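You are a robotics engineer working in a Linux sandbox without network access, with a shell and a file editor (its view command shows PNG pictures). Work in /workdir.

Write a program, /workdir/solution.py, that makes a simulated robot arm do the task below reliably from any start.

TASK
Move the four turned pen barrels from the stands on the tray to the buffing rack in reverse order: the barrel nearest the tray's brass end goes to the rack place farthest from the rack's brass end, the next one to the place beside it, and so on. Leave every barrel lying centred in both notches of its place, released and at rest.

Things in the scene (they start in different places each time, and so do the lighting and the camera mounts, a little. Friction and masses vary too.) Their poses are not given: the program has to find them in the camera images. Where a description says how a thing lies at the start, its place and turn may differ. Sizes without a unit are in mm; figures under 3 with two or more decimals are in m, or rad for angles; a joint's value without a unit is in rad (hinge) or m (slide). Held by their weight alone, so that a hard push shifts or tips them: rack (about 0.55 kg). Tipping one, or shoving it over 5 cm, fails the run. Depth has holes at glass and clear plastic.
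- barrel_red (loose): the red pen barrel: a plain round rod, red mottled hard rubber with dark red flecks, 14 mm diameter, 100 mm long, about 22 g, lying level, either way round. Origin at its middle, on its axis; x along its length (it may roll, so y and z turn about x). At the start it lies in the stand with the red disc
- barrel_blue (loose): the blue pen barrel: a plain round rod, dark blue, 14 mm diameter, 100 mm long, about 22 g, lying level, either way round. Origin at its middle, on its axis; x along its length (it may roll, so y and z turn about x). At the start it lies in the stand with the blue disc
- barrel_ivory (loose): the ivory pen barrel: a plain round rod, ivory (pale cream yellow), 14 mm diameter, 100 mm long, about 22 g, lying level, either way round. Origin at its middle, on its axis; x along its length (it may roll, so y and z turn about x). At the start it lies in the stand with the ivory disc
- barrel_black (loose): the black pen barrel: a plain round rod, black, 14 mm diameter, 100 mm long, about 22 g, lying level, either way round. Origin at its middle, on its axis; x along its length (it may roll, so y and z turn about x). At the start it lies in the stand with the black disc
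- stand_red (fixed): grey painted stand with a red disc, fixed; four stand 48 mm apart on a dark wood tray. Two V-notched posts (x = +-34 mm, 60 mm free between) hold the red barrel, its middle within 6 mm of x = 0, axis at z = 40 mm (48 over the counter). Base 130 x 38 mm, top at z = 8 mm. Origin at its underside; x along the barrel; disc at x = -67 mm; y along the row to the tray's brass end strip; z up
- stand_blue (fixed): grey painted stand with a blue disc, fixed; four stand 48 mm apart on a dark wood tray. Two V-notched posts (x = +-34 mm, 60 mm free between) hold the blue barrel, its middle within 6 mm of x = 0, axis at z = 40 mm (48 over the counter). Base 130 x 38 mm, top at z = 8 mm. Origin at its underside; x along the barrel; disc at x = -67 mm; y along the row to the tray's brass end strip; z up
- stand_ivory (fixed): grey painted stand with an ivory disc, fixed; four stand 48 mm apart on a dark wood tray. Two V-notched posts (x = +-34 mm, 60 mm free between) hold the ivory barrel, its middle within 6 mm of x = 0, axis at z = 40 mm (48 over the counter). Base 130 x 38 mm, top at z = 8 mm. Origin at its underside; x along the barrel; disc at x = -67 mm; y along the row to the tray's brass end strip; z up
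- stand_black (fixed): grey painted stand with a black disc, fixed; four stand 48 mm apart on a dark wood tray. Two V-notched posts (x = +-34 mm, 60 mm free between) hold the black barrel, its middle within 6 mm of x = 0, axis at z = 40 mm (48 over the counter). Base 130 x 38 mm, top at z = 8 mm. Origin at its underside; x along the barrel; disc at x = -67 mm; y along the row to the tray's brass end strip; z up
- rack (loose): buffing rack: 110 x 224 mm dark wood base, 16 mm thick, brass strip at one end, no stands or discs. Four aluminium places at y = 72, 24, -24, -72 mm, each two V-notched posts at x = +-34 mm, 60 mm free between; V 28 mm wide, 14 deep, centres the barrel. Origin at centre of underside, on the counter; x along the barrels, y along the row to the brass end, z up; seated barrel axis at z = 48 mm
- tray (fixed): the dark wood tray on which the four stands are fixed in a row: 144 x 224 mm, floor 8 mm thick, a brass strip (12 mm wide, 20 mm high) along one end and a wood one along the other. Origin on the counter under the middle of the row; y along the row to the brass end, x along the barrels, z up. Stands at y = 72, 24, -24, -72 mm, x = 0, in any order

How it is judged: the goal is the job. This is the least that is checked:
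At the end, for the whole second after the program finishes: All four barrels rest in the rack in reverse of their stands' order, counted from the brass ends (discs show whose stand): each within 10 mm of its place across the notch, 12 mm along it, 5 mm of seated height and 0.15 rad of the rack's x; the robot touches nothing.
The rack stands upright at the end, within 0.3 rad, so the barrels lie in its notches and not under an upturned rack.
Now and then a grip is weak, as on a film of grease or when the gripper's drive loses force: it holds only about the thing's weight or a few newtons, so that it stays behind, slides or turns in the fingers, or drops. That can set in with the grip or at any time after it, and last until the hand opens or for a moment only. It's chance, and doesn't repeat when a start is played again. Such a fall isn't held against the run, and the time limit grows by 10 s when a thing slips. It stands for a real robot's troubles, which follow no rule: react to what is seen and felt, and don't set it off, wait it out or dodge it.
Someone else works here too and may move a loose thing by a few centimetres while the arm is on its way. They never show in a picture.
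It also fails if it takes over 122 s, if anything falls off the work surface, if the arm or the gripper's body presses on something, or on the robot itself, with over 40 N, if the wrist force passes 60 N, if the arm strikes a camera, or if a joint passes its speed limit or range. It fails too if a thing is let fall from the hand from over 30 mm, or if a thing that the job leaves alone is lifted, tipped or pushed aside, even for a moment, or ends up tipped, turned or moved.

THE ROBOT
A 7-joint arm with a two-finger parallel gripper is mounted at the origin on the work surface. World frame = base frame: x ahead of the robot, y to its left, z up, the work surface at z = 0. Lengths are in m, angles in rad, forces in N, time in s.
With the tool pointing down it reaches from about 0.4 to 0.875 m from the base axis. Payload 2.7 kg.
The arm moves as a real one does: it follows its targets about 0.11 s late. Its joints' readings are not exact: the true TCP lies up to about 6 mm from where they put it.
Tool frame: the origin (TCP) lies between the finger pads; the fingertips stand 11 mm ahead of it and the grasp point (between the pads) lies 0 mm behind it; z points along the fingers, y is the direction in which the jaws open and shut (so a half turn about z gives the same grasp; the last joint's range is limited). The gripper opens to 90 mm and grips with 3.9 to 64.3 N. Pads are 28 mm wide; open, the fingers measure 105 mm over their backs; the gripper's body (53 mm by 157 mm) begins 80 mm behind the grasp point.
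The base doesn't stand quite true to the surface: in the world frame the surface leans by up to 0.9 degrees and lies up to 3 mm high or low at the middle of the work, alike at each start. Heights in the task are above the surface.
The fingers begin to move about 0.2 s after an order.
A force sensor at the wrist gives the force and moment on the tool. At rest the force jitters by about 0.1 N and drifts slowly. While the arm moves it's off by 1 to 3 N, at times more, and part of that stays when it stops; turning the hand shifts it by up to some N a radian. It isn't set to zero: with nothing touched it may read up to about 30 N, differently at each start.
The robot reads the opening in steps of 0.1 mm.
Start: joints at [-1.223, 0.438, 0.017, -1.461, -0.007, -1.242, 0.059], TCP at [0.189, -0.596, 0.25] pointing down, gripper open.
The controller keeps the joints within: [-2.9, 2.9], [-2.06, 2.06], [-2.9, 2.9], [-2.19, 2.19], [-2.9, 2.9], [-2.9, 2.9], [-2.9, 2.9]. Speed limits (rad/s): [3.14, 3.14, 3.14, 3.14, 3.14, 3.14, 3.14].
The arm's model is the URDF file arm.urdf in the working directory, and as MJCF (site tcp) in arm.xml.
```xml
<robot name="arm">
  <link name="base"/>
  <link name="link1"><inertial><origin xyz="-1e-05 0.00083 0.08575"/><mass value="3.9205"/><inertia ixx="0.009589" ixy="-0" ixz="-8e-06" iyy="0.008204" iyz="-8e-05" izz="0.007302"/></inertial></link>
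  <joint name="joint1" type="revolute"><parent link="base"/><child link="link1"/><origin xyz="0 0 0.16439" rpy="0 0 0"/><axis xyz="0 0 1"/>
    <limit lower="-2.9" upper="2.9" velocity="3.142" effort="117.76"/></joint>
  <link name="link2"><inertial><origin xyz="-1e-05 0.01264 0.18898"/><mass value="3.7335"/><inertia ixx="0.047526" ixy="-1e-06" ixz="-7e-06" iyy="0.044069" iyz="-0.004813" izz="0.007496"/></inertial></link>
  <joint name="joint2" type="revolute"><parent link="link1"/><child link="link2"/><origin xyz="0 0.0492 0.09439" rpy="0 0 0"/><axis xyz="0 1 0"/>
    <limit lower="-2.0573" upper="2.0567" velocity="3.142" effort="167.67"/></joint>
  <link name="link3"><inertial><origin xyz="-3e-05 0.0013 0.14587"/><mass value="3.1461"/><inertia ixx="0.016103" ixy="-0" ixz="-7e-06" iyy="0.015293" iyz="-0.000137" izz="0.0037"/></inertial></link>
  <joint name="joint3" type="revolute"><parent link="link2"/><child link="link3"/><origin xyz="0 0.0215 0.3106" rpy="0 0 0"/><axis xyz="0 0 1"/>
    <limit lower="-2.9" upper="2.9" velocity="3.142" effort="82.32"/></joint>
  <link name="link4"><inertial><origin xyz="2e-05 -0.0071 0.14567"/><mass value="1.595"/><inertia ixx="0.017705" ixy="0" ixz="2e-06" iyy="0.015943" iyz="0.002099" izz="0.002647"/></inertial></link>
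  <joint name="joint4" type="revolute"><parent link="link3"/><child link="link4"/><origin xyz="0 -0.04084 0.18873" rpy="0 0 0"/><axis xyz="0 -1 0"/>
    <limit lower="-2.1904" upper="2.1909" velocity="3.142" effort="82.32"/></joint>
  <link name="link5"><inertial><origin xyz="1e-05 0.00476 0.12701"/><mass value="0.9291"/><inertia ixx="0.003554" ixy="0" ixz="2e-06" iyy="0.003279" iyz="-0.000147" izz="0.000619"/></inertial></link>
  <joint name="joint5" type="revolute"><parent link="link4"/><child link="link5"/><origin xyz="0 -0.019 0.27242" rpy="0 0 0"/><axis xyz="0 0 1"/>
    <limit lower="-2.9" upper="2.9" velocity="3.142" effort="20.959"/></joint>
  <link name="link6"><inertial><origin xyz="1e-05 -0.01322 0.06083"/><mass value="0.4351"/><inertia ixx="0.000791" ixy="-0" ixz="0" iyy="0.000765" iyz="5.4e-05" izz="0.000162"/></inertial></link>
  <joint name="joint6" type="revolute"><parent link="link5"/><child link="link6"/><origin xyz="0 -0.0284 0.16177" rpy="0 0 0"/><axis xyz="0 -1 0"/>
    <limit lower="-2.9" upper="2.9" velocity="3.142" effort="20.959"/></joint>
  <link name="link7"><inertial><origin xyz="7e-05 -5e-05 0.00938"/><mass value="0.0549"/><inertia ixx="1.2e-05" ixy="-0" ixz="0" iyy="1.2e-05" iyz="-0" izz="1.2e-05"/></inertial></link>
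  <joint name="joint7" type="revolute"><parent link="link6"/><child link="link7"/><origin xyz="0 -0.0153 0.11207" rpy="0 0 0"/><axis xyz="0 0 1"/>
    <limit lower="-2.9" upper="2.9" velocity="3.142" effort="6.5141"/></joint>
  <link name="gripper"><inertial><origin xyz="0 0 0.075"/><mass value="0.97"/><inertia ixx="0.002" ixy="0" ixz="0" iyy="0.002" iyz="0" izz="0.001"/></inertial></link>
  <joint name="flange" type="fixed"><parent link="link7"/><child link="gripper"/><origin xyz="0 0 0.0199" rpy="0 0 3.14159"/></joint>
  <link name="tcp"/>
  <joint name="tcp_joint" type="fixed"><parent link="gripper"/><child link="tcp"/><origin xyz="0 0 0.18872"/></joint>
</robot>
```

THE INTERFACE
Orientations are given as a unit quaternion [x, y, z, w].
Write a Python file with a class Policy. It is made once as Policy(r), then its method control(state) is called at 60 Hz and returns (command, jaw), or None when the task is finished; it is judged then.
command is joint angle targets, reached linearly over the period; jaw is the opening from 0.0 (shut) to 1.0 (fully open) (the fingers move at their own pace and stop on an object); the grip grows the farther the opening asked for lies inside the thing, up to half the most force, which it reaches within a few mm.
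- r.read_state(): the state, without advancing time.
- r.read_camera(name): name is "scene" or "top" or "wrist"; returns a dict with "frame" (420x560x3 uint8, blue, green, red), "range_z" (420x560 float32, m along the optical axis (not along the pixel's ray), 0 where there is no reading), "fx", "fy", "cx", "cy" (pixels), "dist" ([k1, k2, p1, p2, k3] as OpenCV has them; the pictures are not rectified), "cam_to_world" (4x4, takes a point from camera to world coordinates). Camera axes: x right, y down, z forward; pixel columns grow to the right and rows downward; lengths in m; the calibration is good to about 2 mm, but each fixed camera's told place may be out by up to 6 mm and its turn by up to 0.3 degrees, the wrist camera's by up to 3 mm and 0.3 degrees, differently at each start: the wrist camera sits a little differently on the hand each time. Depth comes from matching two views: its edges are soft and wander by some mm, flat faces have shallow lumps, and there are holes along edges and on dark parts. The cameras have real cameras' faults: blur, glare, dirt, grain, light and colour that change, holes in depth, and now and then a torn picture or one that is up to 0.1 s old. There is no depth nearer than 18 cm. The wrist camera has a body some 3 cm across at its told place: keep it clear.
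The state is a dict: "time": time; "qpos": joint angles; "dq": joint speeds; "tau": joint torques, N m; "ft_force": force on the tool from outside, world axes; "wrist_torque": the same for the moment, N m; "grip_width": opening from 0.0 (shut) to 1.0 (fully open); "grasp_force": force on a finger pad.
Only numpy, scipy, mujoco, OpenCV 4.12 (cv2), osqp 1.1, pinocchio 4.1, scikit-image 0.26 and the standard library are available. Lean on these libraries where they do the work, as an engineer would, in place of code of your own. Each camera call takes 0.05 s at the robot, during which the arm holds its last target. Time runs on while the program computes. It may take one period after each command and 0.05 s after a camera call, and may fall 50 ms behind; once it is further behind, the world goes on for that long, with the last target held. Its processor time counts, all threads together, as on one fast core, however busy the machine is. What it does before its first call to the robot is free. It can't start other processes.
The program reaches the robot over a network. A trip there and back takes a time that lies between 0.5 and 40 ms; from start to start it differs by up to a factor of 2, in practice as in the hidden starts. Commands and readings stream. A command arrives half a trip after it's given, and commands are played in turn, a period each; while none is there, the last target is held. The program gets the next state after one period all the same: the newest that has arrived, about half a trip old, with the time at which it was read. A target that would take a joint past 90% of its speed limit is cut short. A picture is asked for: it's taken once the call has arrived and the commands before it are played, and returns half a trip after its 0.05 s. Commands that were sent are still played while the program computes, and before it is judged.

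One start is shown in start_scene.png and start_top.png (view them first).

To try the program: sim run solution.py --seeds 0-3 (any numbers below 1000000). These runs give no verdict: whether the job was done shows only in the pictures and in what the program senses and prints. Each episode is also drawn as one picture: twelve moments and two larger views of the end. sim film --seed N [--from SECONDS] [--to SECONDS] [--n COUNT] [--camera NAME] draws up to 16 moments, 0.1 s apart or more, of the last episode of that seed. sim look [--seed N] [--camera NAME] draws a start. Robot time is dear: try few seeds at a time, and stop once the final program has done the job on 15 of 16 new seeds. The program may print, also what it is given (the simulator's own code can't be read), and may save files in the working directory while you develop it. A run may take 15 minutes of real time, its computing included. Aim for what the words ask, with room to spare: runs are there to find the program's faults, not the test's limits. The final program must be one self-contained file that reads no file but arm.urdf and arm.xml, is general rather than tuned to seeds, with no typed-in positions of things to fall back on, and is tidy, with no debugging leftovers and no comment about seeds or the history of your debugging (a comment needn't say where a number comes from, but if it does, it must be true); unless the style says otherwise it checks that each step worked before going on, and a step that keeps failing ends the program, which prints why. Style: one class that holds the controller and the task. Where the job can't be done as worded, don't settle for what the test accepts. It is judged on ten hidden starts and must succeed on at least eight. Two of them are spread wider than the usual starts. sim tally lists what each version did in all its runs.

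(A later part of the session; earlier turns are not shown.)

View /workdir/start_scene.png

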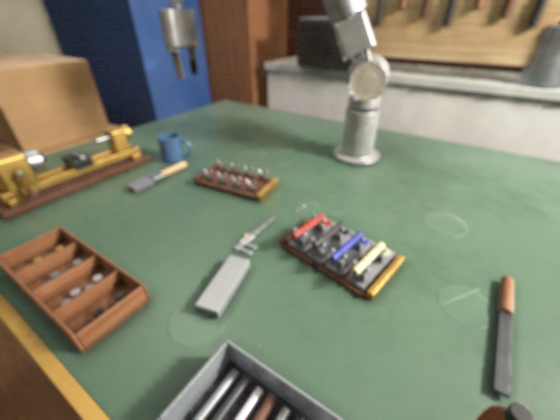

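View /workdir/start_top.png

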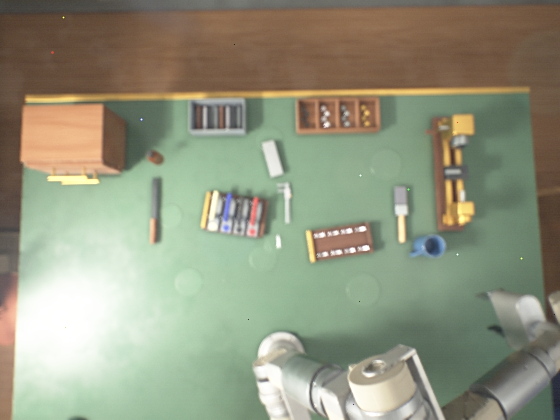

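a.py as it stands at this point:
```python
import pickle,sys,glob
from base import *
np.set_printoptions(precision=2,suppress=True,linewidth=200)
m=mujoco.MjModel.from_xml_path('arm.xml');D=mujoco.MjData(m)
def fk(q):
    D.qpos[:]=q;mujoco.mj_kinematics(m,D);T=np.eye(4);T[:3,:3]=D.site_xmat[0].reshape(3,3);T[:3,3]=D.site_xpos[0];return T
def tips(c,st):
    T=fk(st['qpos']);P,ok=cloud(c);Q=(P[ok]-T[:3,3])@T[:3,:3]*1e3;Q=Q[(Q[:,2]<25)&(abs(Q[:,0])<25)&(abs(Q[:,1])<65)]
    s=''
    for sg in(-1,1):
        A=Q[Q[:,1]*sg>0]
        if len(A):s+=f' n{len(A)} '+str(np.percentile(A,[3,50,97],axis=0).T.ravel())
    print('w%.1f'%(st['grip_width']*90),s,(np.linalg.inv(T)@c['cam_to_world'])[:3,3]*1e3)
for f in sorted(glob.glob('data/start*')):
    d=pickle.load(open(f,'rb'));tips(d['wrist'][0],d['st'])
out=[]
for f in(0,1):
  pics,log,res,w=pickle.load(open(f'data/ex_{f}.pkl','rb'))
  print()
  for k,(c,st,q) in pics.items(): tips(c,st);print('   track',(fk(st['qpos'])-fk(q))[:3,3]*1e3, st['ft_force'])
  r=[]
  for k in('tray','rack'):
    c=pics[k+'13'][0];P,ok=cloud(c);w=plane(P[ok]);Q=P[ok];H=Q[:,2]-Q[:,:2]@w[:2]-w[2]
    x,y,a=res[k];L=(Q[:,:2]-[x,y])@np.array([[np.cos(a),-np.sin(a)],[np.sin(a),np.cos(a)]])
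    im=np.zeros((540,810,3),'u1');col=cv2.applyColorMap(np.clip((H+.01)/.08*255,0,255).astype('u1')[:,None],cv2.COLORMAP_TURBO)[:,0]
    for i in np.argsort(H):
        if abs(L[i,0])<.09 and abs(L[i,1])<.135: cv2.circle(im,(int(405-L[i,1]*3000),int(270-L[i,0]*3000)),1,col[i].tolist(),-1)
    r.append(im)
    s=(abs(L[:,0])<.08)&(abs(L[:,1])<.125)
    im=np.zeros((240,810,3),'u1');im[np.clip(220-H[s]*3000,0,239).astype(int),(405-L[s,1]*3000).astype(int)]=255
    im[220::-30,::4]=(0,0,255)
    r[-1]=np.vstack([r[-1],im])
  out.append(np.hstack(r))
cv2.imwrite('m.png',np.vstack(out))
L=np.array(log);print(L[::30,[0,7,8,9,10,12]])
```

```bash
cd /workdir; cat > solution.py <<'E'
"""Move four pen barrels from the tray's stands to the buffing rack, in reverse order.

The top camera finds the tray and the rack roughly. Every grasp and every placing is aimed
from a fresh wrist picture, and is checked afterwards; a barrel that slipped is looked for
and taken again.

Lengths are in m. Places are (x, y, height over the work surface). A hand pose is a place
followed by yaw, pitch and roll, which are zero for fingers down and tool x along world x.
"""
import itertools
from types import SimpleNamespace

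import cv2
import mujoco
import numpy as np
from scipy.ndimage import map_coordinates
from scipy.optimize import least_squares, linear_sum_assignment
from scipy.spatial import cKDTree
from scipy.spatial.transform import Rotation

RATE = 60
TIME_LIMIT = 122.0
ATTEMPTS = 5                                    # per barrel

RADIUS, LENGTH = 0.007, 0.100                   # of a barrel
LANES = np.array([0.072, 0.024, -0.024, -0.072])  # stands and places, from the brass end
SEAT = 0.048                                    # height of a seated barrel's axis
COLOURS = {                                     # see colour_feature
    "red": (0.35, 0.0, -0.10),
    "blue": (0.0, 0.35, -0.10),
    "ivory": (0.02, -0.08, 0.12),
    "black": (0.0, 0.0, -0.10),
}

JAW_RANGE = 0.090
PAD_HALF_WIDTH = 0.014
TIP = 0.011                                     # fingertips ahead of the TCP
JOINT_LIMITS = np.array([2.9, 2.06, 2.9, 2.19, 2.9, 2.9, 2.9]) - 0.02
CARRY_HEIGHT = 0.095
VIEW_HEIGHT = 0.135
SEARCH_HEIGHT = 0.260
CELL = 0.004                                    # of the height maps
MAP_ORIGIN, MAP_SHAPE = np.array([0.15, -0.72]), (200, 360)


# ---------------------------------------------------------------- geometry

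def wrap(angle):
    return (angle + np.pi) % (2 * np.pi) - np.pi


def hand_rotation(pose):
    return Rotation.from_euler("ZYX", [pose[3], pose[4], np.pi + pose[5]]).as_matrix()


def to_local(frame, points):
    """Places as seen from a fixture's frame (x, y, yaw)."""
    turn = Rotation.from_euler("z", frame[2]).as_matrix()
    return (np.asarray(points) - [frame[0], frame[1], 0.0]) @ turn


def from_local(frame, points):
    turn = Rotation.from_euler("z", frame[2]).as_matrix()
    return np.asarray(points) @ turn.T + [frame[0], frame[1], 0.0]


def lane_offset(y):
    """Sideways distance from the nearest stand or place."""
    return abs(abs(abs(y) - 0.048) - 0.024)


def fixture_blocks(kind, x, y):
    """The tray's or rack's blocks, each as (distance outside in x, the same in y, top)."""
    lane, strip = lane_offset(y), abs(abs(y) - 0.106) - 0.006
    posts = (abs(abs(x) - 0.034) - 0.004, lane - 0.0165, np.minimum(0.038 + lane, 0.052))
    if kind == "rack":
        return [posts, (abs(x) - 0.055, abs(y) - 0.112, 0.016), (abs(x) - 0.055, strip, 0.026)]
    return [posts, (abs(x + 0.014) - 0.072, abs(y) - 0.112, 0.008),
            (abs(x + 0.014) - 0.066, strip, 0.020), (abs(x + 0.017) - 0.065, lane - 0.019, 0.016)]


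def fixture_height(kind, x, y):
    return np.max([np.where((dx < 0) & (dy < 0), top, 0.0)
                   for dx, dy, top in fixture_blocks(kind, x, y)], axis=0)


def fixture_distance(kind, frame, points):
    """Signed distance from places to a fixture and the surface it stands on."""
    x, y, z = to_local(frame, points).T
    distance = z
    for dx, dy, top in fixture_blocks(kind, x, y):
        excess = np.array([dx, dy, z - top])
        block = np.linalg.norm(np.maximum(excess, 0), axis=0) + np.minimum(excess.max(axis=0), 0)
        distance = np.minimum(distance, block)
    return distance


def rod_coordinates(centre, axis, points):
    """Each point's position along a rod's axis and distance from it."""
    offset = points - centre
    along = offset @ axis
    return along, np.linalg.norm(offset - along[:, None] * axis, axis=1)


def axis_points(barrel):
    return barrel.centre + np.linspace(-0.045, 0.045, 19)[:, None] * barrel.axis


def hand_clearance(points, gap):
    """Least room between points in the tool frame and the hand coming down on them."""
    x, y, z = points.T
    back = gap / 2 + 0.007 + 0.04 * np.clip(TIP - z, 0, 0.075)
    # Room under the fingertips counts threefold, since the descent feels for contact.
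    fingers = np.max([abs(x) - PAD_HALF_WIDTH, abs(y) - back, 3 * (z - TIP)], axis=0)
    body = np.max([abs(x) - 0.032, abs(y) - 0.083, z + 0.060], axis=0)
    camera = np.max([abs(x - 0.07) - 0.045, abs(y) - 0.06, z + 0.135], axis=0)
    return min(fingers.min(), body.min(), camera.min())


# ---------------------------------------------------------------- perception

def point_cloud(picture):
    """World points and their colours, without the smear at depth edges."""
    depth = cv2.medianBlur(picture["range_z"], 3)
    kernel = np.ones((3, 3), np.uint8)
    spread = cv2.dilate(depth, kernel) - cv2.erode(np.where(depth > 0, depth, 9.0), kernel)
    rows, cols = np.nonzero((depth > 0) & (spread < 6.0 * depth / picture["fx"]))
    matrix = np.array([[picture["fx"], 0, picture["cx"]], [0, picture["fy"], picture["cy"]], [0, 0, 1]])
    pixels = np.c_[cols, rows].astype(np.float32)[:, None]
    rays = cv2.undistortPoints(pixels, matrix, np.asarray(picture["dist"]))[:, 0]
    points = np.c_[rays, np.ones(len(rays))] * depth[rows, cols, None]
    pose = np.asarray(picture["cam_to_world"])
    return points @ pose[:3, :3].T + pose[:3, 3], picture["frame"][rows, cols]


def fit_surface(points, plane, bands):
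    """Refine the work surface z = plane . (x, y, 1) within ever narrower bands."""
    points = points[::11]
    design = np.c_[points[:, :2], np.ones(len(points))]
    counts, edges = np.histogram(points[:, 2] - design @ plane, bins=12, range=(-0.012, 0.012))
    plane = plane + [0, 0, edges[counts.argmax()] + 0.001]
    for band in bands:
        near = abs(points[:, 2] - design @ plane) < band
        if near.sum() > 200:
            plane = np.linalg.lstsq(design[near], points[near, 2], rcond=None)[0]
    return plane


def height_map(points, origin, shape):
    """Mean height per cell, and 1 where a cell was seen."""
    ranges = [(o, o + n * CELL) for o, n in zip(origin, shape)]
    count, total = (
        cv2.GaussianBlur(np.histogram2d(*points[:, :2].T, shape, ranges, weights=w)[0], (0, 0), 0.7)
        for w in (None, np.maximum(points[:, 2], 0)))
    return (total / (count + 1e-6)).astype(np.float32), (count > 0.2).astype(np.float32)


def match_fixture(kind, heights, seen, origin, yaws, loaded=False):
    """Best frame for a fixture in a height map, and its mismatch (0 is perfect).

    Unless the fixture is known to be loaded, the lanes where barrels may lie are ignored.
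    """
    half = 36
    grid = np.mgrid[-half:half + 1, -half:half + 1] * CELL
    heights = np.minimum(heights, 0.07) * seen
    best = (np.inf, None)
    for yaw in yaws:
        x = grid[0] * np.cos(yaw) + grid[1] * np.sin(yaw)
        y = grid[1] * np.cos(yaw) - grid[0] * np.sin(yaw)
        model = fixture_height(kind, x, y)
        mask = (abs(x) < 0.075) & (abs(y) < 0.128)
        if loaded:
            model[(lane_offset(y) < RADIUS) & (abs(x) < LENGTH / 2)] = SEAT + 0.005
        else:
            mask &= (lane_offset(y) > 0.009) | (abs(x) > 0.062)
        model, mask = cv2.GaussianBlur(model.astype(np.float32), (0, 0), 1.0), mask.astype(np.float32)
        actual, cross, expected = (
            cv2.matchTemplate(image, template, cv2.TM_CCORR) for image, template in
            ((heights ** 2, mask), (heights, mask * model), (seen, mask * model ** 2)))
        in_view = expected > 0.3 * (mask * model ** 2).sum()
        error = np.where(in_view, (actual - 2 * cross + expected) / np.maximum(expected, 1e-9), np.inf)
        cell = np.unravel_index(error.argmin(), error.shape)
        if error[cell] < best[0]:
            best = (error[cell], np.r_[origin + (np.array(cell) + half + 0.5) * CELL, yaw])
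    return best[1], best[0]


def fit_fixture(kind, frame, points):
    """Refine a fixture's frame on a close view; also gives the share of points that agree."""
    x, y, z = to_local(frame, points).T
    on_barrel = (lane_offset(y) < 0.010) & (z > SEAT - 0.003)
    points = points[(abs(x) < 0.066) & (abs(y) < 0.120) & ~on_barrel]
    if len(points) < 1500:
        return frame, 0.0
    points = points[::len(points) // 5000 + 1]
    for scale in (0.003, 0.001):
        fit = least_squares(lambda f: fixture_distance(kind, f, points), frame, loss="cauchy",
                            f_scale=scale, x_scale=[0.01, 0.01, 0.1], ftol=1e-4, max_nfev=15)
        frame = fit.x
    return frame, np.mean(abs(fit.fun) < 0.002)


def fit_rod(centre, axis, points):
    """Fit a barrel's cylinder to the points near a guess. Gives centre, axis and its points."""
    for band in (0.004, 0.002):
        along, radial = rod_coordinates(centre, axis, points)
        near = points[(abs(radial - RADIUS) < band) & (abs(along) < 0.085)]
        if len(near) < 30:
            break
        near = near[::len(near) // 600 + 1]
        across = np.linalg.svd(axis[None])[2][1:]

        def rod(p, centre=centre, axis=axis, across=across):
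            turned = axis + p[2:] @ across
            return centre + p[:2] @ across, turned / np.linalg.norm(turned)

        fit = least_squares(lambda p: rod_coordinates(*rod(p), near)[1] - RADIUS, np.zeros(4),
                            loss="cauchy", f_scale=0.0007, x_scale=[0.01, 0.01, 0.2, 0.2], max_nfev=12)
        centre, axis = rod(fit.x)
    along, radial = rod_coordinates(centre, axis, points)
    members = np.flatnonzero(abs(radial - RADIUS) < 0.0015)
    members = members[np.argsort(along[members])]
    runs = np.split(members, np.flatnonzero(np.diff(along[members]) > 0.022) + 1)
    return centre, axis, max(runs, key=len)


def find_rods(points, rng):
    """Yield (centre, axis, indices of its points, seen length) for barrel-like rods (RANSAC)."""
    if len(points) < 100:
        return
    sample = points[rng.permutation(len(points))[:2000]]
    first, second = sample[rng.integers(len(sample), size=(2, 12000))]
    span = np.linalg.norm(second - first, axis=1)
    pairs = np.flatnonzero((span > 0.045) & (span < 0.095))[:1200]
    axes = (second - first)[pairs] / span[pairs, None]
    centres = (first + second)[pairs] / 2 - [0, 0, 0.9 * RADIUS]
    along = axes @ sample.T - np.sum(axes * centres, axis=1)[:, None]
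    squared = np.sum(sample ** 2, axis=1) - 2 * centres @ sample.T + np.sum(centres ** 2, axis=1)[:, None]
    radial = np.sqrt(np.maximum(squared - along ** 2, 0))
    votes = (abs(radial - RADIUS) < 0.0015) & (abs(along) < 0.06)
    for _ in range(10 if len(pairs) else 0):
        score = votes.sum(axis=1)
        best = score.argmax()
        if score[best] < 25:
            return
        centre, axis, members = fit_rod(centres[best], axes[best], points)
        votes[:, votes[best].copy()] = False
        if len(members) < 60:
            continue
        low, high = np.percentile((points[members] - centre) @ axis, [0.5, 99.5])
        centre = centre + axis * (low + high) / 2
        position, distance = rod_coordinates(centre, axis, sample)
        votes[:, (distance < RADIUS + 0.003) & (abs(position) < 0.055)] = False
        position, distance = rod_coordinates(centre, axis, points)
        around = np.sum((distance < RADIUS + 0.004) & (abs(position) < (high - low) / 2))
        if 0.055 < high - low < LENGTH + 0.010 and len(members) > 0.7 * around:
            yield centre, axis, members, high - low


def colour_feature(colours, surface_level):
    """Redness, blueness, and brightness against the work surface."""
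    blue, green, red = np.median(colours, axis=0) + 1.0
    total = blue + green + red
    return np.array([(red - green) / total, (blue - green) / total, 0.15 * np.log(green / surface_level)])


# ---------------------------------------------------------------- controller and task

class Policy:
    """The task is a generator that yields once per control period."""

    def __init__(self, r):
        cv2.setNumThreads(1)
        self.robot = r
        self.model = mujoco.MjModel.from_xml_path("arm.xml")
        self.data = mujoco.MjData(self.model)
        self.rng = np.random.default_rng(0)
        self.state = None
        self.joints = None               # commanded
        self.pose = None                 # commanded
        self.gap = JAW_RANGE             # commanded
        self.plane = np.zeros(3)         # work surface, as last seen
        self.camera_error = np.zeros(3)  # of the wrist camera's place, in the tool frame
        self.clutter = None              # height map of all that is to be left alone
        self.clutter_origin = MAP_ORIGIN
        self.frames = {}                 # "tray" and "rack": (x, y, yaw)
        self.view = None                 # points and colours of the last wrist picture
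        self.barrels = {}                # colour: where it was last seen
        self.stand_of = {}               # colour: index of its stand
        self.held = None                 # the held barrel's middle in the tool frame
        self.lost_at = None              # where the hand was when the barrel left it
        self.steps = self.run()

    def control(self, state):
        self.state = state
        if self.held is not None and self.opening() < RADIUS:
            self.held, self.lost_at = None, self.pose[:3].copy()
        try:
            next(self.steps)
        except StopIteration:
            return None
        return self.joints, self.gap / JAW_RANGE

    def opening(self):
        return self.state["grip_width"] * JAW_RANGE

    # ------------------------------------------------------------ kinematics

    def forward(self, joints):
        self.data.qpos[:] = joints
        mujoco.mj_kinematics(self.model, self.data)
        site = self.data.site("tcp")
        return site.xpos.copy(), site.xmat.reshape(3, 3).copy()

    def inverse(self, pose, joints, iterations=2):
        """Damped least squares, with the elbow kept upright. Gives joints and what error is left."""
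        goal, rotation = pose[:3] + [0, 0, self.surface(pose)], hand_rotation(pose)
        jacobian = np.zeros((6, 7))
        for _ in range(iterations):
            position, actual = self.forward(joints)
            error = np.r_[goal - position, Rotation.from_matrix(rotation @ actual.T).as_rotvec()]
            mujoco.mj_comPos(self.model, self.data)
            mujoco.mj_jacSite(self.model, self.data, jacobian[:3], jacobian[3:], 0)
            posture = -0.01 * joints * np.eye(7)[2]
            step = posture + jacobian.T @ np.linalg.solve(
                jacobian @ jacobian.T + 1e-5 * np.eye(6), error - jacobian @ posture)
            step /= max(1.0, abs(step).max() / 0.2)
            joints = np.clip(joints + step, -JOINT_LIMITS, JOINT_LIMITS)
        return joints, np.linalg.norm(error)

    def reachable(self, pose):
        return self.inverse(pose, self.joints, 25)[1] < 0.001

    def surface(self, places):
        return np.asarray(places)[..., :2] @ self.plane[:2] + self.plane[2]

    def pose_of(self, joints):
        position, rotation = self.forward(joints)
        yaw, pitch, roll = Rotation.from_matrix(rotation).as_euler("ZYX")
        return np.r_[position[:2], position[2] - self.surface(position), yaw, pitch, wrap(roll - np.pi)]

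    def hand_yaw(self, place, yaw):
        """Of the two yaws that suit a barrel, the one nearer the present, if the wrist allows."""
        twist = wrap(np.array([yaw, yaw + np.pi]) - np.arctan2(place[1], place[0]))
        present = wrap(self.pose[3] - np.arctan2(self.pose[1], self.pose[0]))
        return wrap(yaw + np.pi * np.argmin(abs(twist - present) + 10 * (abs(twist) > 2.0)))

    # ------------------------------------------------------------ motion

    def wait(self, seconds):
        for _ in range(round(seconds * RATE)):
            yield

    def command(self, pose):
        self.joints, error = self.inverse(pose, self.joints)
        self.pose = pose
        if error > 0.02:
            raise RuntimeError(f"cannot reach {pose[:3].round(3)}")

    def path(self, goal, fractions):
        """Poses on the way to a goal, swinging round the base so as to stay within reach."""
        ends = []
        for pose in (self.pose, goal):
            bearing = np.arctan2(pose[1], pose[0])
            ends.append(np.r_[np.hypot(*pose[:2]), bearing, pose[2], wrap(pose[3] - bearing), pose[4:]])
        radius, bearing, height, twist, pitch, roll = (ends[0] + np.outer(fractions, ends[1] - ends[0])).T
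        return np.c_[radius * np.cos(bearing), radius * np.sin(bearing), height, bearing + twist, pitch, roll]

    def move(self, goal, speed=0.35):
        """Minimum-jerk move at no more than the given mean speed."""
        steps = np.diff(self.path(goal, np.linspace(0, 1, 11)), axis=0)
        distance = np.linalg.norm(steps[:, :3], axis=1).sum()
        turn = np.linalg.norm(steps[:, 3:], axis=1).sum()
        count = int(RATE * max(distance / speed, np.sqrt(distance * 5), turn / 0.9, np.sqrt(turn * 0.8), 0.1))
        u = np.arange(1, count + 1) / count
        for pose in self.path(goal, u ** 3 * (10 - 15 * u + 6 * u * u)):
            self.command(pose)
            yield

    def travel(self, goal, speed=0.35):
        """Go to a pose, high enough for the fingers and the hand's body to clear everything."""
        cells = np.argwhere(self.clutter > 0.03)
        heights = self.clutter[tuple(cells.T)]
        route = cKDTree(self.path(goal, np.linspace(0, 1, 40))[:, :2])
        distance = route.query(self.clutter_origin + (cells + 0.5) * CELL)[0]
        floor = max(heights[distance < 0.07].max(initial=0) + 0.035,
                    heights[distance < 0.12].max(initial=0) - 0.040, CARRY_HEIGHT)
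        if self.pose[2] < floor - 0.005:
            yield from self.move(np.r_[self.pose[:2], floor, self.pose[3:]])
        if goal[2] < floor - 0.005:
            yield from self.move(np.r_[goal[:2], floor, goal[3:]], speed)
        yield from self.move(goal, speed)

    def feel(self, goal, speed, limit):
        """Creep to a pose from rest. True if a force over the limit stopped the hand first."""
        readings = []
        for _ in range(5):
            readings.append(self.state["ft_force"])
            yield
        bias = np.mean(readings, axis=0)
        count = max(int(RATE * np.linalg.norm(goal[:3] - self.pose[:3]) / speed), 1)
        progress = np.clip(np.arange(-5, count + 16) / count, 0, 1)
        for pose in self.path(goal, np.convolve(progress, np.ones(6) / 6, "valid")):
            self.command(pose)
            yield
            if np.linalg.norm(self.state["ft_force"] - bias) > limit:
                self.command(np.r_[self.pose_of(self.state["qpos"])[:3] + [0, 0, 0.0005], pose[3:]])
                yield from self.wait(0.25)
                return True
        return False

    def set_gap(self, gap):
        """Order the fingers and wait until they stop."""
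        self.gap = gap
        yield from self.wait(0.3)
        for _ in range(20):
            before = self.opening()
            yield from self.wait(0.07)
            if abs(self.opening() - before) < 0.0003:
                return

    # ------------------------------------------------------------ seeing

    def survey(self):
        """Find the surface, the tray, the rack and the clutter with the top camera."""
        for _ in range(3):
            points = np.vstack([point_cloud(self.robot.read_camera("top"))[0] for _ in range(2)])
            self.forward(self.joints)
            links = np.vstack([self.data.xpos, self.data.site_xpos])
            arm = cKDTree(np.linspace(links[:-1], links[1:], 6).reshape(-1, 3))
            points = points[np.all((points[:, :2] > MAP_ORIGIN)
                                   & (points[:, :2] < MAP_ORIGIN + CELL * np.array(MAP_SHAPE)), axis=1)]
            points = points[arm.query(points, distance_upper_bound=0.15)[0] > 0.15]
            self.plane = fit_surface(points, np.zeros(3), (0.012, 0.008, 0.005, 0.004))
            points[:, 2] -= self.surface(points)
            self.clutter, seen = height_map(points, MAP_ORIGIN, MAP_SHAPE)
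            cells = np.moveaxis(np.indices(MAP_SHAPE), 0, -1).reshape(-1, 2)
            cells = np.c_[MAP_ORIGIN + (cells + 0.5) * CELL, np.zeros(len(cells))]
            worst = 0.0
            for kind in ("tray", "rack"):
                self.frames[kind], error = match_fixture(
                    kind, self.clutter, seen, MAP_ORIGIN, np.radians(np.arange(-90, 90, 6)), kind == "tray")
                worst = max(worst, error)
                x, y, _ = to_local(self.frames[kind], cells).T
                self.clutter[((abs(x) < 0.066) & (abs(y) < 0.120)).reshape(MAP_SHAPE)] = 0
            yield
            if worst < 0.3:
                return
        raise RuntimeError("the top camera does not show both the tray and the rack")

    def calibrate_wrist_camera(self):
        """Measure the camera's sideways error on the open fingertips, which its depth just reaches."""
        position, rotation = self.forward(self.state["qpos"])
        points = np.vstack([point_cloud(self.robot.read_camera("wrist"))[0] for _ in range(2)])
        x, y, z = ((points - position) @ rotation).T
        tips = (abs(x) < 0.022) & (abs(abs(y) - 0.048) < 0.012) & (z < TIP + 0.004)
        left, right = tips & (y < 0), tips & (y > 0)
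        if min(left.sum(), right.sum()) > 20:
            error = [np.percentile(x[right], 97) - PAD_HALF_WIDTH, (np.median(y[left]) + np.median(y[right])) / 2]
            self.camera_error[:2] = np.clip(error, -0.004, 0.004)
        yield

    def look(self):
        """Take a wrist picture at rest."""
        yield from self.wait(0.3)
        points, colours = point_cloud(self.robot.read_camera("wrist"))
        position, rotation = self.forward(self.state["qpos"])
        points -= rotation @ self.camera_error
        x, y, z = ((points - position) @ rotation).T
        keep = (abs(x) > 0.022) | (abs(y) > 0.065) | (z > 0.026)
        points, colours = points[keep], colours[keep]
        self.plane = fit_surface(points, self.plane, (0.004, 0.002, 0.0015))
        points[:, 2] -= self.surface(points)
        self.view = SimpleNamespace(points=points, colours=colours)
        self.pose = self.pose_of(self.joints)

    def look_at(self, place, yaw, height=VIEW_HEIGHT):
        """Take a wrist picture with a place in clear view, ahead of the fingers."""
        yaw = self.hand_yaw(place, yaw)
        spot = place[:2] - 0.045 * np.array([np.cos(yaw), np.sin(yaw)])
        radius = np.linalg.norm(spot)
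        yield from self.travel(np.r_[spot * np.clip(radius, 0.41, 0.80) / radius, height, yaw, 0, 0])
        yield from self.look()

    def track(self, kind):
        """Update a fixture's frame from the last picture. False if it is not seen well."""
        known, points = self.frames[kind], self.view.points
        origin = known[:2] - 55 * CELL
        rough, _ = match_fixture(kind, *height_map(points[::2], origin, (110, 110)), origin,
                                 known[2] + np.linspace(-0.4, 0.4, 11))
        if rough is None:
            return False
        frame, agreement = fit_fixture(kind, rough, points)
        if agreement < 0.8:
            return False
        self.frames[kind] = frame
        return True

    def inspect(self, kind):
        """Look at a whole fixture and at the barrels on and around it."""
        for height in (VIEW_HEIGHT, VIEW_HEIGHT + 0.03, SEARCH_HEIGHT):
            yield from self.look_at(self.frames[kind], self.frames[kind][2], height)
            if self.track(kind):
                return self.detect_barrels()
        raise RuntimeError(f"cannot make out the {kind}")

    def orient(self, kind):
        """Turn a fixture's frame so that its y points to the brass end."""
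        for height in (VIEW_HEIGHT, VIEW_HEIGHT + 0.03, SEARCH_HEIGHT):
            yield from self.look_at(self.frames[kind], self.frames[kind][2], height)
            self.track(kind)
            x, y, z = to_local(self.frames[kind], self.view.points).T
            yellow = self.view.colours[:, 1].astype(float) - self.view.colours[:, 0]
            ends = [yellow[(abs(x) < 0.045) & (abs(y - end) < 0.008) & (abs(z - 0.023) < 0.006)]
                    for end in (0.106, -0.106)]
            if min(map(len, ends)) < 50 or abs(np.median(ends[0]) - np.median(ends[1])) < 10:
                continue
            if np.median(ends[0]) < np.median(ends[1]):
                self.frames[kind][2] += np.pi
            if self.track(kind):
                return
        raise RuntimeError(f"cannot tell which end of the {kind} is brass")

    def clutter_height(self, places):
        return map_coordinates(self.clutter, ((places[:, :2] - self.clutter_origin) / CELL - 0.5).T, order=1)

    def fixtures_distance(self, places):
        return np.min([fixture_distance(kind, frame, places) for kind, frame in self.frames.items()], axis=0)

    def surface_level(self):
        """Brightness of the work surface in the last picture."""
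        return np.median(self.view.colours[abs(self.view.points[:, 2]) < 0.003, 1]) + 1.0

    def detect_barrels(self):
        """Note the barrels in the last picture, and give their colours."""
        points, colours = self.view.points, self.view.colours
        loose = np.flatnonzero((points[:, 2] > 0.007) & (points[:, 2] < 0.11))
        loose = loose[points[loose, 2] > self.clutter_height(points[loose]) + 0.003]
        loose = loose[self.fixtures_distance(points[loose]) > 0.0025]
        rods, features = [], []
        for centre, axis, members, length in find_rods(points[loose], self.rng):
            rod = SimpleNamespace(centre=centre, axis=axis, whole=length > LENGTH - 0.008)
            line = axis_points(rod)
            if (np.median(self.fixtures_distance(line)) > 0.004
                    and np.median(line[:, 2] - self.clutter_height(line)) > 0):
                rods.append(rod)
                features.append(colour_feature(colours[loose[members]], self.surface_level()))
        if not rods:
            return set()
        cost = np.linalg.norm(np.array(features)[:, None] - list(COLOURS.values()), axis=2)
        found = set()
        for i, j in zip(*linear_sum_assignment(cost)):
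            colour, known = list(COLOURS)[j], self.barrels.get(list(COLOURS)[j])
            if rods[i].whole or known is None or not known.whole:
                self.barrels[colour] = rods[i]
                found.add(colour)
        return found

    def read_stands(self):
        """Tell whose stand is whose: by the barrel in it, or by its disc if it is empty."""
        self.detect_barrels()
        local = to_local(self.frames["tray"], self.view.points)
        cost = np.zeros((4, 4))
        for stand, y in enumerate(LANES):
            disc = np.linalg.norm(local - [-0.067, y, 0.017], axis=1) < 0.010
            if disc.sum() > 20:
                feature = colour_feature(self.view.colours[disc], self.surface_level())
                cost[stand] = np.linalg.norm(feature - list(COLOURS.values()), axis=1)
            cost[stand] -= [self.lies_in(colour, "tray", stand, 0.02) for colour in COLOURS]
        self.stand_of = {list(COLOURS)[j]: i for i, j in zip(*linear_sum_assignment(cost))}

    def locate(self, colour):
        """Get a close, whole view of a barrel, searching the bench if it is not where expected."""
        expected = self.barrels[colour].centre if colour in self.barrels else self.lost_at
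        if expected is None:
            expected = self.frames["tray"]
        spots = [0.62 * np.array([np.cos(b), np.sin(b)]) * r for b in (-0.6, 0.0, 0.6) for r in (0.8, 1.15)]
        spots.sort(key=lambda spot: np.linalg.norm(spot - expected[:2]))
        for spot in [None, expected[:2]] + spots:
            if spot is not None:
                self.barrels.pop(colour, None)
                yield from self.look_at(spot, np.arctan2(spot[1], spot[0]), SEARCH_HEIGHT)
                self.track("rack")
                self.detect_barrels()
            for height in (VIEW_HEIGHT, VIEW_HEIGHT + 0.02):
                if colour not in self.barrels:
                    break
                barrel = self.barrels.pop(colour)
                yield from self.look_at(barrel.centre, np.arctan2(barrel.axis[1], barrel.axis[0]), height)
                for kind, frame in self.frames.items():
                    if np.linalg.norm(frame[:2] - barrel.centre[:2]) < 0.18:
                        self.track(kind)
                if colour in self.detect_barrels() and (self.barrels[colour].whole or height > VIEW_HEIGHT):
                    return
        raise RuntimeError(f"cannot find the {colour} barrel")

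    # ------------------------------------------------------------ judging the scene

    def place_of(self, colour):
        return 3 - self.stand_of[colour]

    def seat(self, kind, lane):
        return from_local(self.frames[kind], [0, LANES[lane], SEAT])

    def lies_in(self, colour, kind, lane, slack=0.004):
        """Whether a barrel lies in both notches of a lane, centred to within the slack."""
        if colour not in self.barrels:
            return False
        x, y, z = to_local(self.frames[kind], axis_points(self.barrels[colour])).T
        return abs(x.mean()) < slack and abs(y - LANES[lane]).max() < 0.004 and abs(z - SEAT).max() < 0.0035

    def lane_is_free(self, colour, kind, lane):
        """Whether no other barrel lies in a lane or close beside it."""
        for other, barrel in self.barrels.items():
            x, y, _ = to_local(self.frames[kind], axis_points(barrel)).T
            if other != colour and np.any((abs(x) < 0.06) & (abs(y - LANES[lane]) < 0.032)):
                return False
        return True

    def obstacles(self, barrel):
        """Points of everything around a barrel, with the fixtures' hidden parts filled in."""
        points = self.view.points
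        points = points[np.linalg.norm(points[:, :2] - barrel.centre[:2], axis=1) < 0.16]
        along, radial = rod_coordinates(barrel.centre, barrel.axis, points)
        points = points[(radial > RADIUS + 0.003) | (abs(along) > LENGTH / 2 + 0.006)]
        points = points[self.fixtures_distance(points) > 0.003]
        if len(points):
            points = points[cKDTree(points).query(points, k=6)[0][:, -1] < 0.002]
        ground = np.mgrid[-0.07:0.07:0.0015, -0.07:0.07:0.0015, 0:1].reshape(3, -1).T + barrel.centre * [1, 1, 0]
        ground[:, 2] = np.max([fixture_height(kind, *to_local(frame, ground).T[:2])
                               for kind, frame in self.frames.items()], axis=0)
        return np.vstack([points[::2], ground])

    def plan_grasp(self, barrel):
        """The plainest grasp with ample room, else the roomiest. None if the barrel is hemmed in."""
        obstacles = self.obstacles(barrel)
        yaw = self.hand_yaw(barrel.centre, np.arctan2(barrel.axis[1], barrel.axis[0]))
        pitch = np.arctan2(-barrel.axis[2] * np.sign(barrel.axis[:2] @ [np.cos(yaw), np.sin(yaw)]),
                           np.linalg.norm(barrel.axis[:2]))
        options = itertools.product(
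            (0, 0.008, -0.008, 0.016, -0.016, 0.024, -0.024),   # barrel's middle along the pads
            (-0.002, 0.002, 0.0055),                            # and along the fingers
            (0.036, 0.026, 0.020),                              # gap
            (0, 0.2, -0.2, 0.4, -0.4))                          # roll
        best = None
        for cost, (along, depth, gap, roll) in sorted(
                (abs(o[0]) / 0.008 + (o[1] + 0.002) / 0.005 + (0.036 - o[2]) / 0.02 + abs(o[3]) / 0.1, o)
                for o in options):
            pose = np.r_[barrel.centre, yaw, pitch, roll]
            rotation = hand_rotation(pose)
            pose[:3] -= rotation @ [along, 0, depth]
            room = hand_clearance((obstacles - pose[:3]) @ rotation, gap)
            merit = min(room, 0.004) - 0.0002 * cost
            if room > 0.001 and (best is None or merit > best.merit) and self.reachable(pose):
                best = SimpleNamespace(pose=pose, gap=gap, shallow=depth > 0.005, merit=merit)
            if best is not None and best.merit >= 0.004 - 0.0002 * cost:
                break
        return best

    # ------------------------------------------------------------ handling

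    @staticmethod
    def backed_off(pose, distance):
        return np.r_[pose[:3] - distance * hand_rotation(pose)[:, 2], pose[3:]]

    def pick(self, colour, grasp):
        """Take a barrel and lift it clear. False if it is not in the hand afterwards."""
        barrel = self.barrels[colour]
        self.gap = grasp.gap
        above = self.backed_off(grasp.pose, max(0.03, 0.075 - grasp.pose[2]))
        yield from self.travel(np.r_[above[:2], max(above[2], CARRY_HEIGHT), above[3:]])
        yield from self.move(self.backed_off(grasp.pose, 0.026), 0.1)
        yield from self.wait(0.15)
        goal = self.backed_off(grasp.pose, -0.003 if grasp.shallow else 0)
        yield from self.feel(goal, 0.012 if grasp.shallow else 0.025, 4.0)
        held = (barrel.centre - self.pose[:3]) @ hand_rotation(self.pose)
        if held[2] < TIP - 0.002:
            yield from self.set_gap(0.0)
            if abs(self.opening() - 2 * RADIUS) < 0.0025:
                self.held = held * [1, 0, 1]
                del self.barrels[colour]
            else:
                yield from self.set_gap(grasp.gap)
        yield from self.move(np.r_[above[:2], max(above[2], CARRY_HEIGHT), above[3:]])
        return self.held is not None

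    def seat_pose(self, kind, lane, held, lift):
        """The hand's pose for the held barrel to lie in a lane, with the pads clear of the posts."""
        seat = self.seat(kind, lane)
        pose = np.r_[seat, self.hand_yaw(seat, self.frames[kind][2]), 0, 0]
        pose[:3] -= hand_rotation(pose) @ [np.clip(held[0], -0.011, 0.011), 0, held[2] + lift]
        return pose

    def put(self, colour, kind, lane):
        """Lay the held barrel in a lane. False if it left the hand on the way."""
        held = self.held
        yield from self.travel(self.seat_pose(kind, lane, held, CARRY_HEIGHT - SEAT), 0.22)
        aimed = False
        for _ in range(6):
            if self.held is None:
                return False
            yield from self.look()
            if not self.track(kind):
                yield from self.move(np.r_[self.pose[:2], self.pose[2] + 0.03, self.pose[3:]])
                continue
            hover = self.seat_pose(kind, lane, held, 0.020)
            aimed = np.linalg.norm(hover[:3] - self.pose[:3]) < 0.004
            if np.linalg.norm(hover[:2] - self.pose[:2]) > 0.008:
                yield from self.travel(np.r_[hover[:2], CARRY_HEIGHT, hover[3:]])
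            yield from self.move(hover, 0.06)
            if aimed:
                break
        if self.held is None:
            return False
        if not aimed:
            raise RuntimeError(f"cannot get a steady view of the {kind}")
        yield from self.wait(0.15)
        yield from self.feel(self.seat_pose(kind, lane, held, -0.0005), 0.018, 3.0)
        if self.held is None:
            return False
        self.held = None
        yield from self.set_gap(0.028)
        self.barrels[colour] = SimpleNamespace(
            centre=self.seat(kind, lane), axis=hand_rotation(self.pose)[:, 0], whole=False)
        yield from self.move(np.r_[self.pose[:2], CARRY_HEIGHT, self.pose[3:]])
        return True

    # ------------------------------------------------------------ the task

    def pending(self):
        """Barrels still to do: strays first, then so that none is carried over a finished one."""
        def priority(colour):
            stray = not self.lies_in(colour, "tray", self.stand_of[colour], 0.02)
            return not stray, -np.linalg.norm(self.seat("rack", self.place_of(colour))[:2] - self.frames["tray"][:2])

        return sorted((c for c in COLOURS if c not in self.done), key=priority)

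    def transfer(self, colour):
        """One try at bringing a barrel to its place. False if it cannot be tried now."""
        yield from self.locate(colour)
        lanes = [("rack", self.place_of(colour))]
        if not self.lies_in(colour, "tray", self.stand_of[colour], 0.02):
            lanes.append(("tray", self.stand_of[colour]))
        lanes = [lane for lane in lanes if self.lane_is_free(colour, *lane)]
        if not self.lies_in(colour, "rack", self.place_of(colour)):
            grasp = self.plan_grasp(self.barrels[colour])
            if grasp is None or not lanes:
                return False
            if not ((yield from self.pick(colour, grasp)) and (yield from self.put(colour, *lanes[0]))):
                print(f"{self.state['time']:.0f} s: the {colour} barrel is not in the hand; looking for it")
                return True
        yield from self.check_rack()
        return True

    def check_rack(self):
        """See which barrels lie as they should."""
        self.done = set()
        for _ in range(2):
            seen = yield from self.inspect("rack")
            self.done = {c for c in seen if self.lies_in(c, "rack", self.place_of(c))}
            return

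    def job(self):
        self.joints = np.array(self.state["qpos"])
        yield from self.calibrate_wrist_camera()
        yield from self.survey()
        self.pose = self.pose_of(self.joints)
        rough = {kind: frame.copy() for kind, frame in self.frames.items()}
        yield from self.move(np.r_[self.pose[:3], self.pose[3], 0, 0])
        yield from self.orient("rack")
        yield from self.orient("tray")
        self.clutter_origin = MAP_ORIGIN + (self.frames["tray"] - rough["tray"])[:2]
        self.read_stands()
        self.done = set()
        tries = dict.fromkeys(COLOURS, 0)
        while self.pending():
            for colour in self.pending():
                if tries[colour] >= ATTEMPTS:
                    raise RuntimeError(f"the {colour} barrel is not in its place after {ATTEMPTS} tries")
                if (yield from self.transfer(colour)):
                    tries[colour] += 1
                    break
            else:
                raise RuntimeError(f"no room to move the barrels still to do: {', '.join(self.pending())}")
        print(f"{self.state['time']:.0f} s: all four barrels seen in their places")

    def run(self):
        try:
            yield from self.job()
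        except RuntimeError as reason:
            print(f"{self.state['time']:.0f} s: stopped: {reason}")
        yield from self.wait(0.2)
E
cat > off.py <<'E'
import pickle,glob,time,numpy as np,solution as S
np.set_printoptions(precision=4,suppress=True,linewidth=200)
class R:
    def read_camera(s,n): return s.c[n].pop(0) if isinstance(s.c[n],list) else s.c[n]
om=S.match_fixture
def mf(*a,**k):
    r=om(*a,**k);print('   match',a[0],r);return r
S.match_fixture=mf
of=S.fit_fixture
def ff(*a):
    r=of(*a);print('   fit',a[0],r);return r
S.fit_fixture=ff
oc=S.colour_feature
def cf(*a):
    r=oc(*a);print('   col',r);return r
S.colour_feature=cf
r=R()
for f in sorted(glob.glob('data/start*')):
    d=pickle.load(open(f,'rb'));r.c=d;p=S.Policy(r);p.state=d['st'];p.joints=d['st']['qpos'];t=time.process_time()
    list(p.calibrate_wrist_camera());list(p.survey());print(f,p.camera_error,time.process_time()-t)
for f,g in((0,0),(1,4)):
    d=pickle.load(open(f'data/start_{g}.pkl','rb'));r.c=d;p=S.Policy(r);p.state=d['st'];p.joints=d['st']['qpos']
    list(p.calibrate_wrist_camera());list(p.survey())
    pics=pickle.load(open(f'data/ex_{f}.pkl','rb'))[0]
    for k,(c,st,q) in pics.items():
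        r.c={'wrist':c};p.state=st;p.joints=q;t=time.process_time();list(p.look());t1=time.process_time();ok=p.track(k[:4]);t2=time.process_time();p.barrels={};fo=p.detect_barrels()
        print(k,ok,'t',t1-t,t2-t1,time.process_time()-t2)
        for c,b in p.barrels.items():print('     ',c,S.to_local(p.frames['tray'],b.centre)*1e3,b.axis,b.whole)
        if k=='tray13':
            t=time.process_time();print(p.plan_grasp(p.barrels['red']),time.process_time()-t)
E
OMP_NUM_THREADS=1 OPENBLAS_NUM_THREADS=1 python3 off.py
```

```text
   match tray (array([ 0.604 , -0.174 ,  0.2094]), np.float32(0.051865242))
   match rack (array([0.6  , 0.182, 0.   ]), np.float32(0.064463384))
data/start_0.pkl [-0.     -0.0018  0.    ] 0.6058024769999999
   match tray (array([ 0.392, -0.274,  0.   ]), np.float32(0.04903936))
   match rack (array([ 0.568 ,  0.31  , -0.2094]), np.float32(0.0648579))
data/start_1.pkl [0.0001 0.0003 0.    ] 0.6810867429999998
   match tray (array([ 0.468, -0.21 ,  0.   ]), np.float32(0.05251968))
   match rack (array([ 0.632 ,  0.106 , -0.1047]), np.float32(0.052924804))
data/start_2.pkl [0.001  0.0004 0.    ] 0.561224604
   match tray (array([ 0.476 , -0.226 , -0.1047]), np.float32(0.04688633))
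   match rack (array([ 0.576 ,  0.234 , -0.2094]), np.float32(0.054051366))
data/start_3.pkl [0.0025 0.0007 0.    ] 0.5386616000000002
   match tray (array([ 0.58  ,  0.086 , -0.2094]), np.float32(0.0404396))
   match rack (array([ 0.624 , -0.31  , -0.2094]), np.float32(0.064072065))
data/start_4.pkl [-0.0014  0.0007  0.    ] 0.5553876309999999
   match tray (array([ 0.58  ,  0.174 , -0.2094]), np.float32(0.04172854))
   match rack (array([ 0.612 , -0.114 , -0.2094]), np.float32(0.041861996))
data/start_5.pkl [0.0004 0.0012 0.    ] 0.7767185190000001
   match tray (array([ 0.496 , -0.182 ,  0.1047]), np.float32(0.067586824))
   match rack (array([0.54  , 0.294 , 0.2094]), np.float32(0.05309802))
data/start_6.pkl [-0.      0.0013  0.    ] 0.5422596619999993
   match tray (array([0.62  , 0.202 , 0.2094]), np.float32(0.0452181))
   match rack (array([ 0.664 , -0.166 , -0.1047]), np.float32(0.056022864))
data/start_7.pkl [-0.0007 -0.0006  0.    ] 0.7016665460000002
   match tray (array([ 0.616 , -0.182 , -0.1047]), np.float32(0.04299977))
   match rack (array([0.648 , 0.274 , 0.2094]), np.float32(0.058409903))
data/start_8.pkl [0.0012 0.0001 0.    ] 0.751472584
   match tray (array([ 0.604 , -0.174 ,  0.2094]), np.float32(0.051865242))
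   match rack (array([0.6  , 0.182, 0.   ]), np.float32(0.064463384))
   match tray (array([ 0.602 , -0.184 ,  0.2894]), np.float32(0.3027314))
   fit tray (array([ 0.6027, -0.1861,  0.249 ]), np.float64(0.9891213389121339))
   col [ 0.3217  0.     -0.0856]
   col [-0.0163 -0.0081 -0.1176]
   col [ 0.0134 -0.0897  0.1072]
   col [-0.0189 -0.0071  0.0682]
   col [-0.0455  0.2955 -0.0772]
   col [ 0.0435 -0.087  -0.2624]
tray20 True t 0.045612723999999716 0.21829887500000034 1.1175565699999996
      red [ 1.0775 23.9363 47.7979] [-0.9674 -0.2534  0.0052] True
      black [  2.5274 -23.9776  47.8428] [-0.9682 -0.2503  0.0005] True
      ivory [  2.3049 -72.3523  47.4885] [0.9696 0.2448 0.0021] True
      blue [ 1.9549 72.0722 47.8434] [-0.9686 -0.2488 -0.0024] True
   match tray (array([ 0.6047, -0.1841,  0.249 ]), np.float32(0.3917394))
   fit tray (array([ 0.6026, -0.1859,  0.2483]), np.float64(0.9961571306575576))
   col [-0.0148 -0.0074 -0.1165]
   col [ 0.332  -0.0082 -0.0897]
   col [-0.042   0.2983 -0.0791]
   col [ 0.0144 -0.0935  0.104 ]
tray13 True t 0.043027885000000765 0.21591951999999992 0.2821324289999989
      black [  0.3877 -24.0752  47.9087] [ 0.9674  0.2534 -0.0008] True
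      red [ 1.5543 23.9184 47.7871] [-0.9689 -0.2475  0.0006] True
      blue [ 1.1611 71.9551 47.9393] [-0.9684 -0.2492 -0.001 ] True
      ivory [  2.0136 -72.196   47.6942] [ 0.9702  0.2424 -0.0008] True
namespace(pose=array([ 0.5982, -0.1624,  0.0458,  0.2501,  0.0006,  0.    ]), gap=0.036, shallow=False, merit=0.004) 0.06627935400000062
   match tray (array([ 0.6006, -0.1879,  0.2483]), np.float32(0.42559272))
   fit tray (array([ 0.6032, -0.186 ,  0.2491]), np.float64(0.992616899097621))
   col [-0.014   0.007  -0.1008]
   col [ 0.0174 -0.0946  0.1024]
   col [ 0.3453 -0.0045 -0.0977]
tray09 True t 0.04764322299999968 0.21343303299999938 0.24434682900000126
      black [  0.8191 -23.9234  47.8493] [ 0.9691  0.2466 -0.0018] True
      ivory [  2.3676 -71.9943  47.8283] [-0.9692 -0.2462  0.0028] True
      red [19.2879 23.9434 47.757 ] [-0.9688 -0.2477 -0.0051] False
   match tray (array([ 0.6052, -0.184 ,  0.2491]), np.float32(0.3493901))
   fit tray (array([ 0.6028, -0.1862,  0.2494]), np.float64(0.9968367777309153))
   col [ 0.0158 -0.0911  0.1048]
   col [-0.0233  0.     -0.1073]
   col [-0.0521  0.2986 -0.0794]
   col [ 0.3348 -0.0045 -0.0882]
   col [-0.0148 -0.0074  0.0641]
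   col [-0.0195 -0.0122  0.0673]
tray15 True t 0.07007522399999999 0.23804283299999973 0.25490590799999957
      ivory [  2.2403 -71.9961  47.6442] [-0.9693 -0.246  -0.0003] True
      black [  0.0921 -23.8499  47.774 ] [0.9691 0.2467 0.0025] True
      blue [ 6.1343 72.0879 47.8189] [-0.9714 -0.2375 -0.0024] False
      red [13.5741 24.245  47.7923] [ 0.9687  0.2481 -0.0019] False
   match rack (array([ 0.602,  0.172, -0.08 ]), np.float32(0.12010167))
   fit rack (array([ 0.6039,  0.1697, -0.0532]), np.float64(0.9963685882886972))
   col [-0.0192 -0.0096  0.0598]
   col [-0.0534  0.0229 -0.1137]
   col [-0.0192 -0.0096  0.0598]
   col [-0.0191 -0.0119  0.0608]
rack20 True t 0.0458679489999998 0.19999926300000048 0.1790032289999992
      blue [144.3856 141.551   13.8287] [-0.9507 -0.3102 -0.0003] True
      black [110.9629 616.2644   5.0617] [-0.9714  0.2375  0.0081] True
      red [144.7018 145.9473  13.4656] [-0.9517 -0.3072 -0.0025] True
      ivory [144.7985 138.675   13.4934] [0.9394 0.3426 0.0101] True
   match rack (array([ 0.6019,  0.1717, -0.0532]), np.float32(0.117514044))
   fit rack (array([ 0.6037,  0.17  , -0.0528]), np.float64(0.9987585350713842))
   col [-0.0208 -0.0042  0.0641]
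rack13 True t 0.04305932599999984 0.21183267500000014 0.10399317400000108
      ivory [120.9343 142.3816  13.6889] [-0.9242 -0.3818 -0.0014] False
   match rack (array([ 0.6017,  0.168 , -0.0528]), np.float32(0.12003952))
   fit rack (array([ 0.6036,  0.1699, -0.0532]), np.float64(0.997034526583351))
rack09 True t 0.04789386100000037 0.1969396070000009 0.015474793999999292
   match rack (array([ 0.6016,  0.1719, -0.0532]), np.float32(0.11612507))
   fit rack (array([ 0.6035,  0.1699, -0.0595]), np.float64(0.9969249692496925))
   col [-0.0193 -0.0097  0.0587]
   col [-0.0193 -0.0097  0.0587]
   col [-0.0194 -0.0121  0.0587]
rack15 True t 0.04665642100000156 0.2006804389999992 0.18599307000000032
      blue [139.0768 140.8949  13.7547] [-0.9379 -0.3469  0.0007] False
      black [139.0551 145.7104  13.4058] [0.9429 0.333  0.0028] False
      ivory [139.0336 139.3104  13.7394] [0.94   0.3411 0.0003] False
   match tray (array([ 0.58  ,  0.086 , -0.2094]), np.float32(0.0404396))
   match rack (array([ 0.624 , -0.31  , -0.2094]), np.float32(0.064072065))
   match tray (array([ 0.574 ,  0.084 , -0.2094]), np.float32(0.2555142))
   fit tray (array([ 0.575 ,  0.0823, -0.2366]), np.float64(0.9899233296823658))
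   col [ 0.0183 -0.0809  0.0892]
   col [ 0.012  -0.0241 -0.0632]
   col [ 0.2382 -0.0157 -0.0385]
   col [-0.0145  0.1647 -0.0401]
   col [ 0.0059 -0.0337  0.0452]
tray20 True t 0.043702428999999654 0.20115916099999964 0.2105990749999993
      ivory [ 2.784  72.0334 47.8842] [ 0.9734 -0.2292  0.0069] True
      black [  5.8482 -24.2304  47.8357] [-0.9743  0.2252 -0.0006] True
      red [ 1.8685 24.0004 47.8688] [-0.9701  0.2428 -0.0031] True
      blue [  4.4973 -72.2934  47.8824] [ 0.972 -0.235  0.001] False
   match tray (array([ 0.577 ,  0.0843, -0.2366]), np.float32(0.3929381))
   fit tray (array([ 0.5752,  0.0827, -0.2336]), np.float64(0.9954078285589328))
   col [ 0.237  -0.0074 -0.0424]
   col [-0.0144  0.1609 -0.0498]
   col [ 0.0076 -0.0267 -0.0658]
   col [ 0.0183 -0.0826  0.0779]
tray13 True t 0.04245002400000075 0.23945174800000046 1.471988249999999
      red [ 0.4351 23.8716 47.8577] [-0.9715  0.2369 -0.0001] True
      blue [ -3.0462 -72.0777  47.8231] [-0.9715  0.2369 -0.0011] True
      black [  4.865  -24.5226  47.9354] [ 0.974  -0.2266 -0.0021] True
      ivory [ 3.5418 71.8413 47.7773] [-0.9738  0.2272  0.0019] True
namespace(pose=array([ 0.5811,  0.1059,  0.0459, -0.2392, -0.0001,  0.    ]), gap=0.036, shallow=False, merit=0.004) 0.06445816799999982
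   match tray (array([ 0.5732,  0.0847, -0.2336]), np.float32(0.46197745))
   fit tray (array([ 0.575 ,  0.0828, -0.2346]), np.float64(0.993421052631579))
   col [-0.0175  0.1573 -0.0876]
   col [ 0.0041 -0.0163 -0.0857]
   col [ 0.2235 -0.0176 -0.0736]
tray09 True t 0.04543651599999876 0.19553467300000094 0.3922842390000003
      blue [ -2.2773 -72.1132  47.9465] [ 0.9727 -0.2321 -0.0015] True
      black [  5.4199 -24.2783  47.947 ] [-0.9716  0.2366  0.0022] True
      red [17.3106 23.9559 47.8285] [ 0.9708 -0.2398 -0.0001] False
   match tray (array([ 0.573 ,  0.0848, -0.2346]), np.float32(0.3496993))
   fit tray (array([ 0.5751,  0.0824, -0.2332]), np.float64(0.9940585009140768))
   col [-0.0165  0.1758 -0.0375]
   col [ 0.0119 -0.0238 -0.0649]
   col [ 0.02   -0.0845  0.0851]
   col [ 0.2353  0.     -0.0346]
tray15 True t 0.04831980300000005 0.19682884199999862 0.23334889900000277
      blue [ -2.7865 -71.9248  47.9247] [-0.9704  0.2416  0.0017] True
      black [  5.0139 -24.1252  48.0334] [-0.9718  0.2357 -0.0003] True
      ivory [ 6.2349 72.1406 47.9247] [ 0.9724 -0.2332  0.001 ] False
      red [15.7658 24.3327 47.8259] [ 0.9739 -0.2268 -0.0041] False
   match rack (array([ 0.634 , -0.324 , -0.2894]), np.float32(0.11462513))
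   fit rack (array([ 0.6346, -0.3232, -0.2619]), np.float64(0.9959695476936856))
   col [ 0.1231 -0.082  -0.0175]
rack20 True t 0.04333901800000106 0.19955828799999864 0.29780682900000244
      black [ 293.3211 -262.0997   33.3165] [ 0.2483  0.9673 -0.0525] False
   match rack (array([ 0.6326, -0.3212, -0.2619]), np.float32(0.12484174))
   fit rack (array([ 0.6342, -0.3228, -0.2538]), np.float64(0.9987590486039297))
rack13 True t 0.04659898599999934 0.20372972299999859 0.20291552000000124
   match rack (array([ 0.6322, -0.3248, -0.2538]), np.float32(0.1328363))
   fit rack (array([ 0.6346, -0.3227, -0.2522]), np.float64(0.9971358428805237))
rack09 True t 0.046008049000000995 0.20698723399999963 0.035754727000000486
   match rack (array([ 0.6326, -0.3207, -0.2522]), np.float32(0.105266176))
   fit rack (array([ 0.6346, -0.3229, -0.2551]), np.float64(0.998987649321725))
   col [ 0.1155 -0.0717 -0.0728]
rack15 True t 0.044858646000001556 0.19878459599999942 0.2132695130000002
      black [ 292.7554 -228.4872   28.9097] [-0.0013  0.9645  0.2642] False
```

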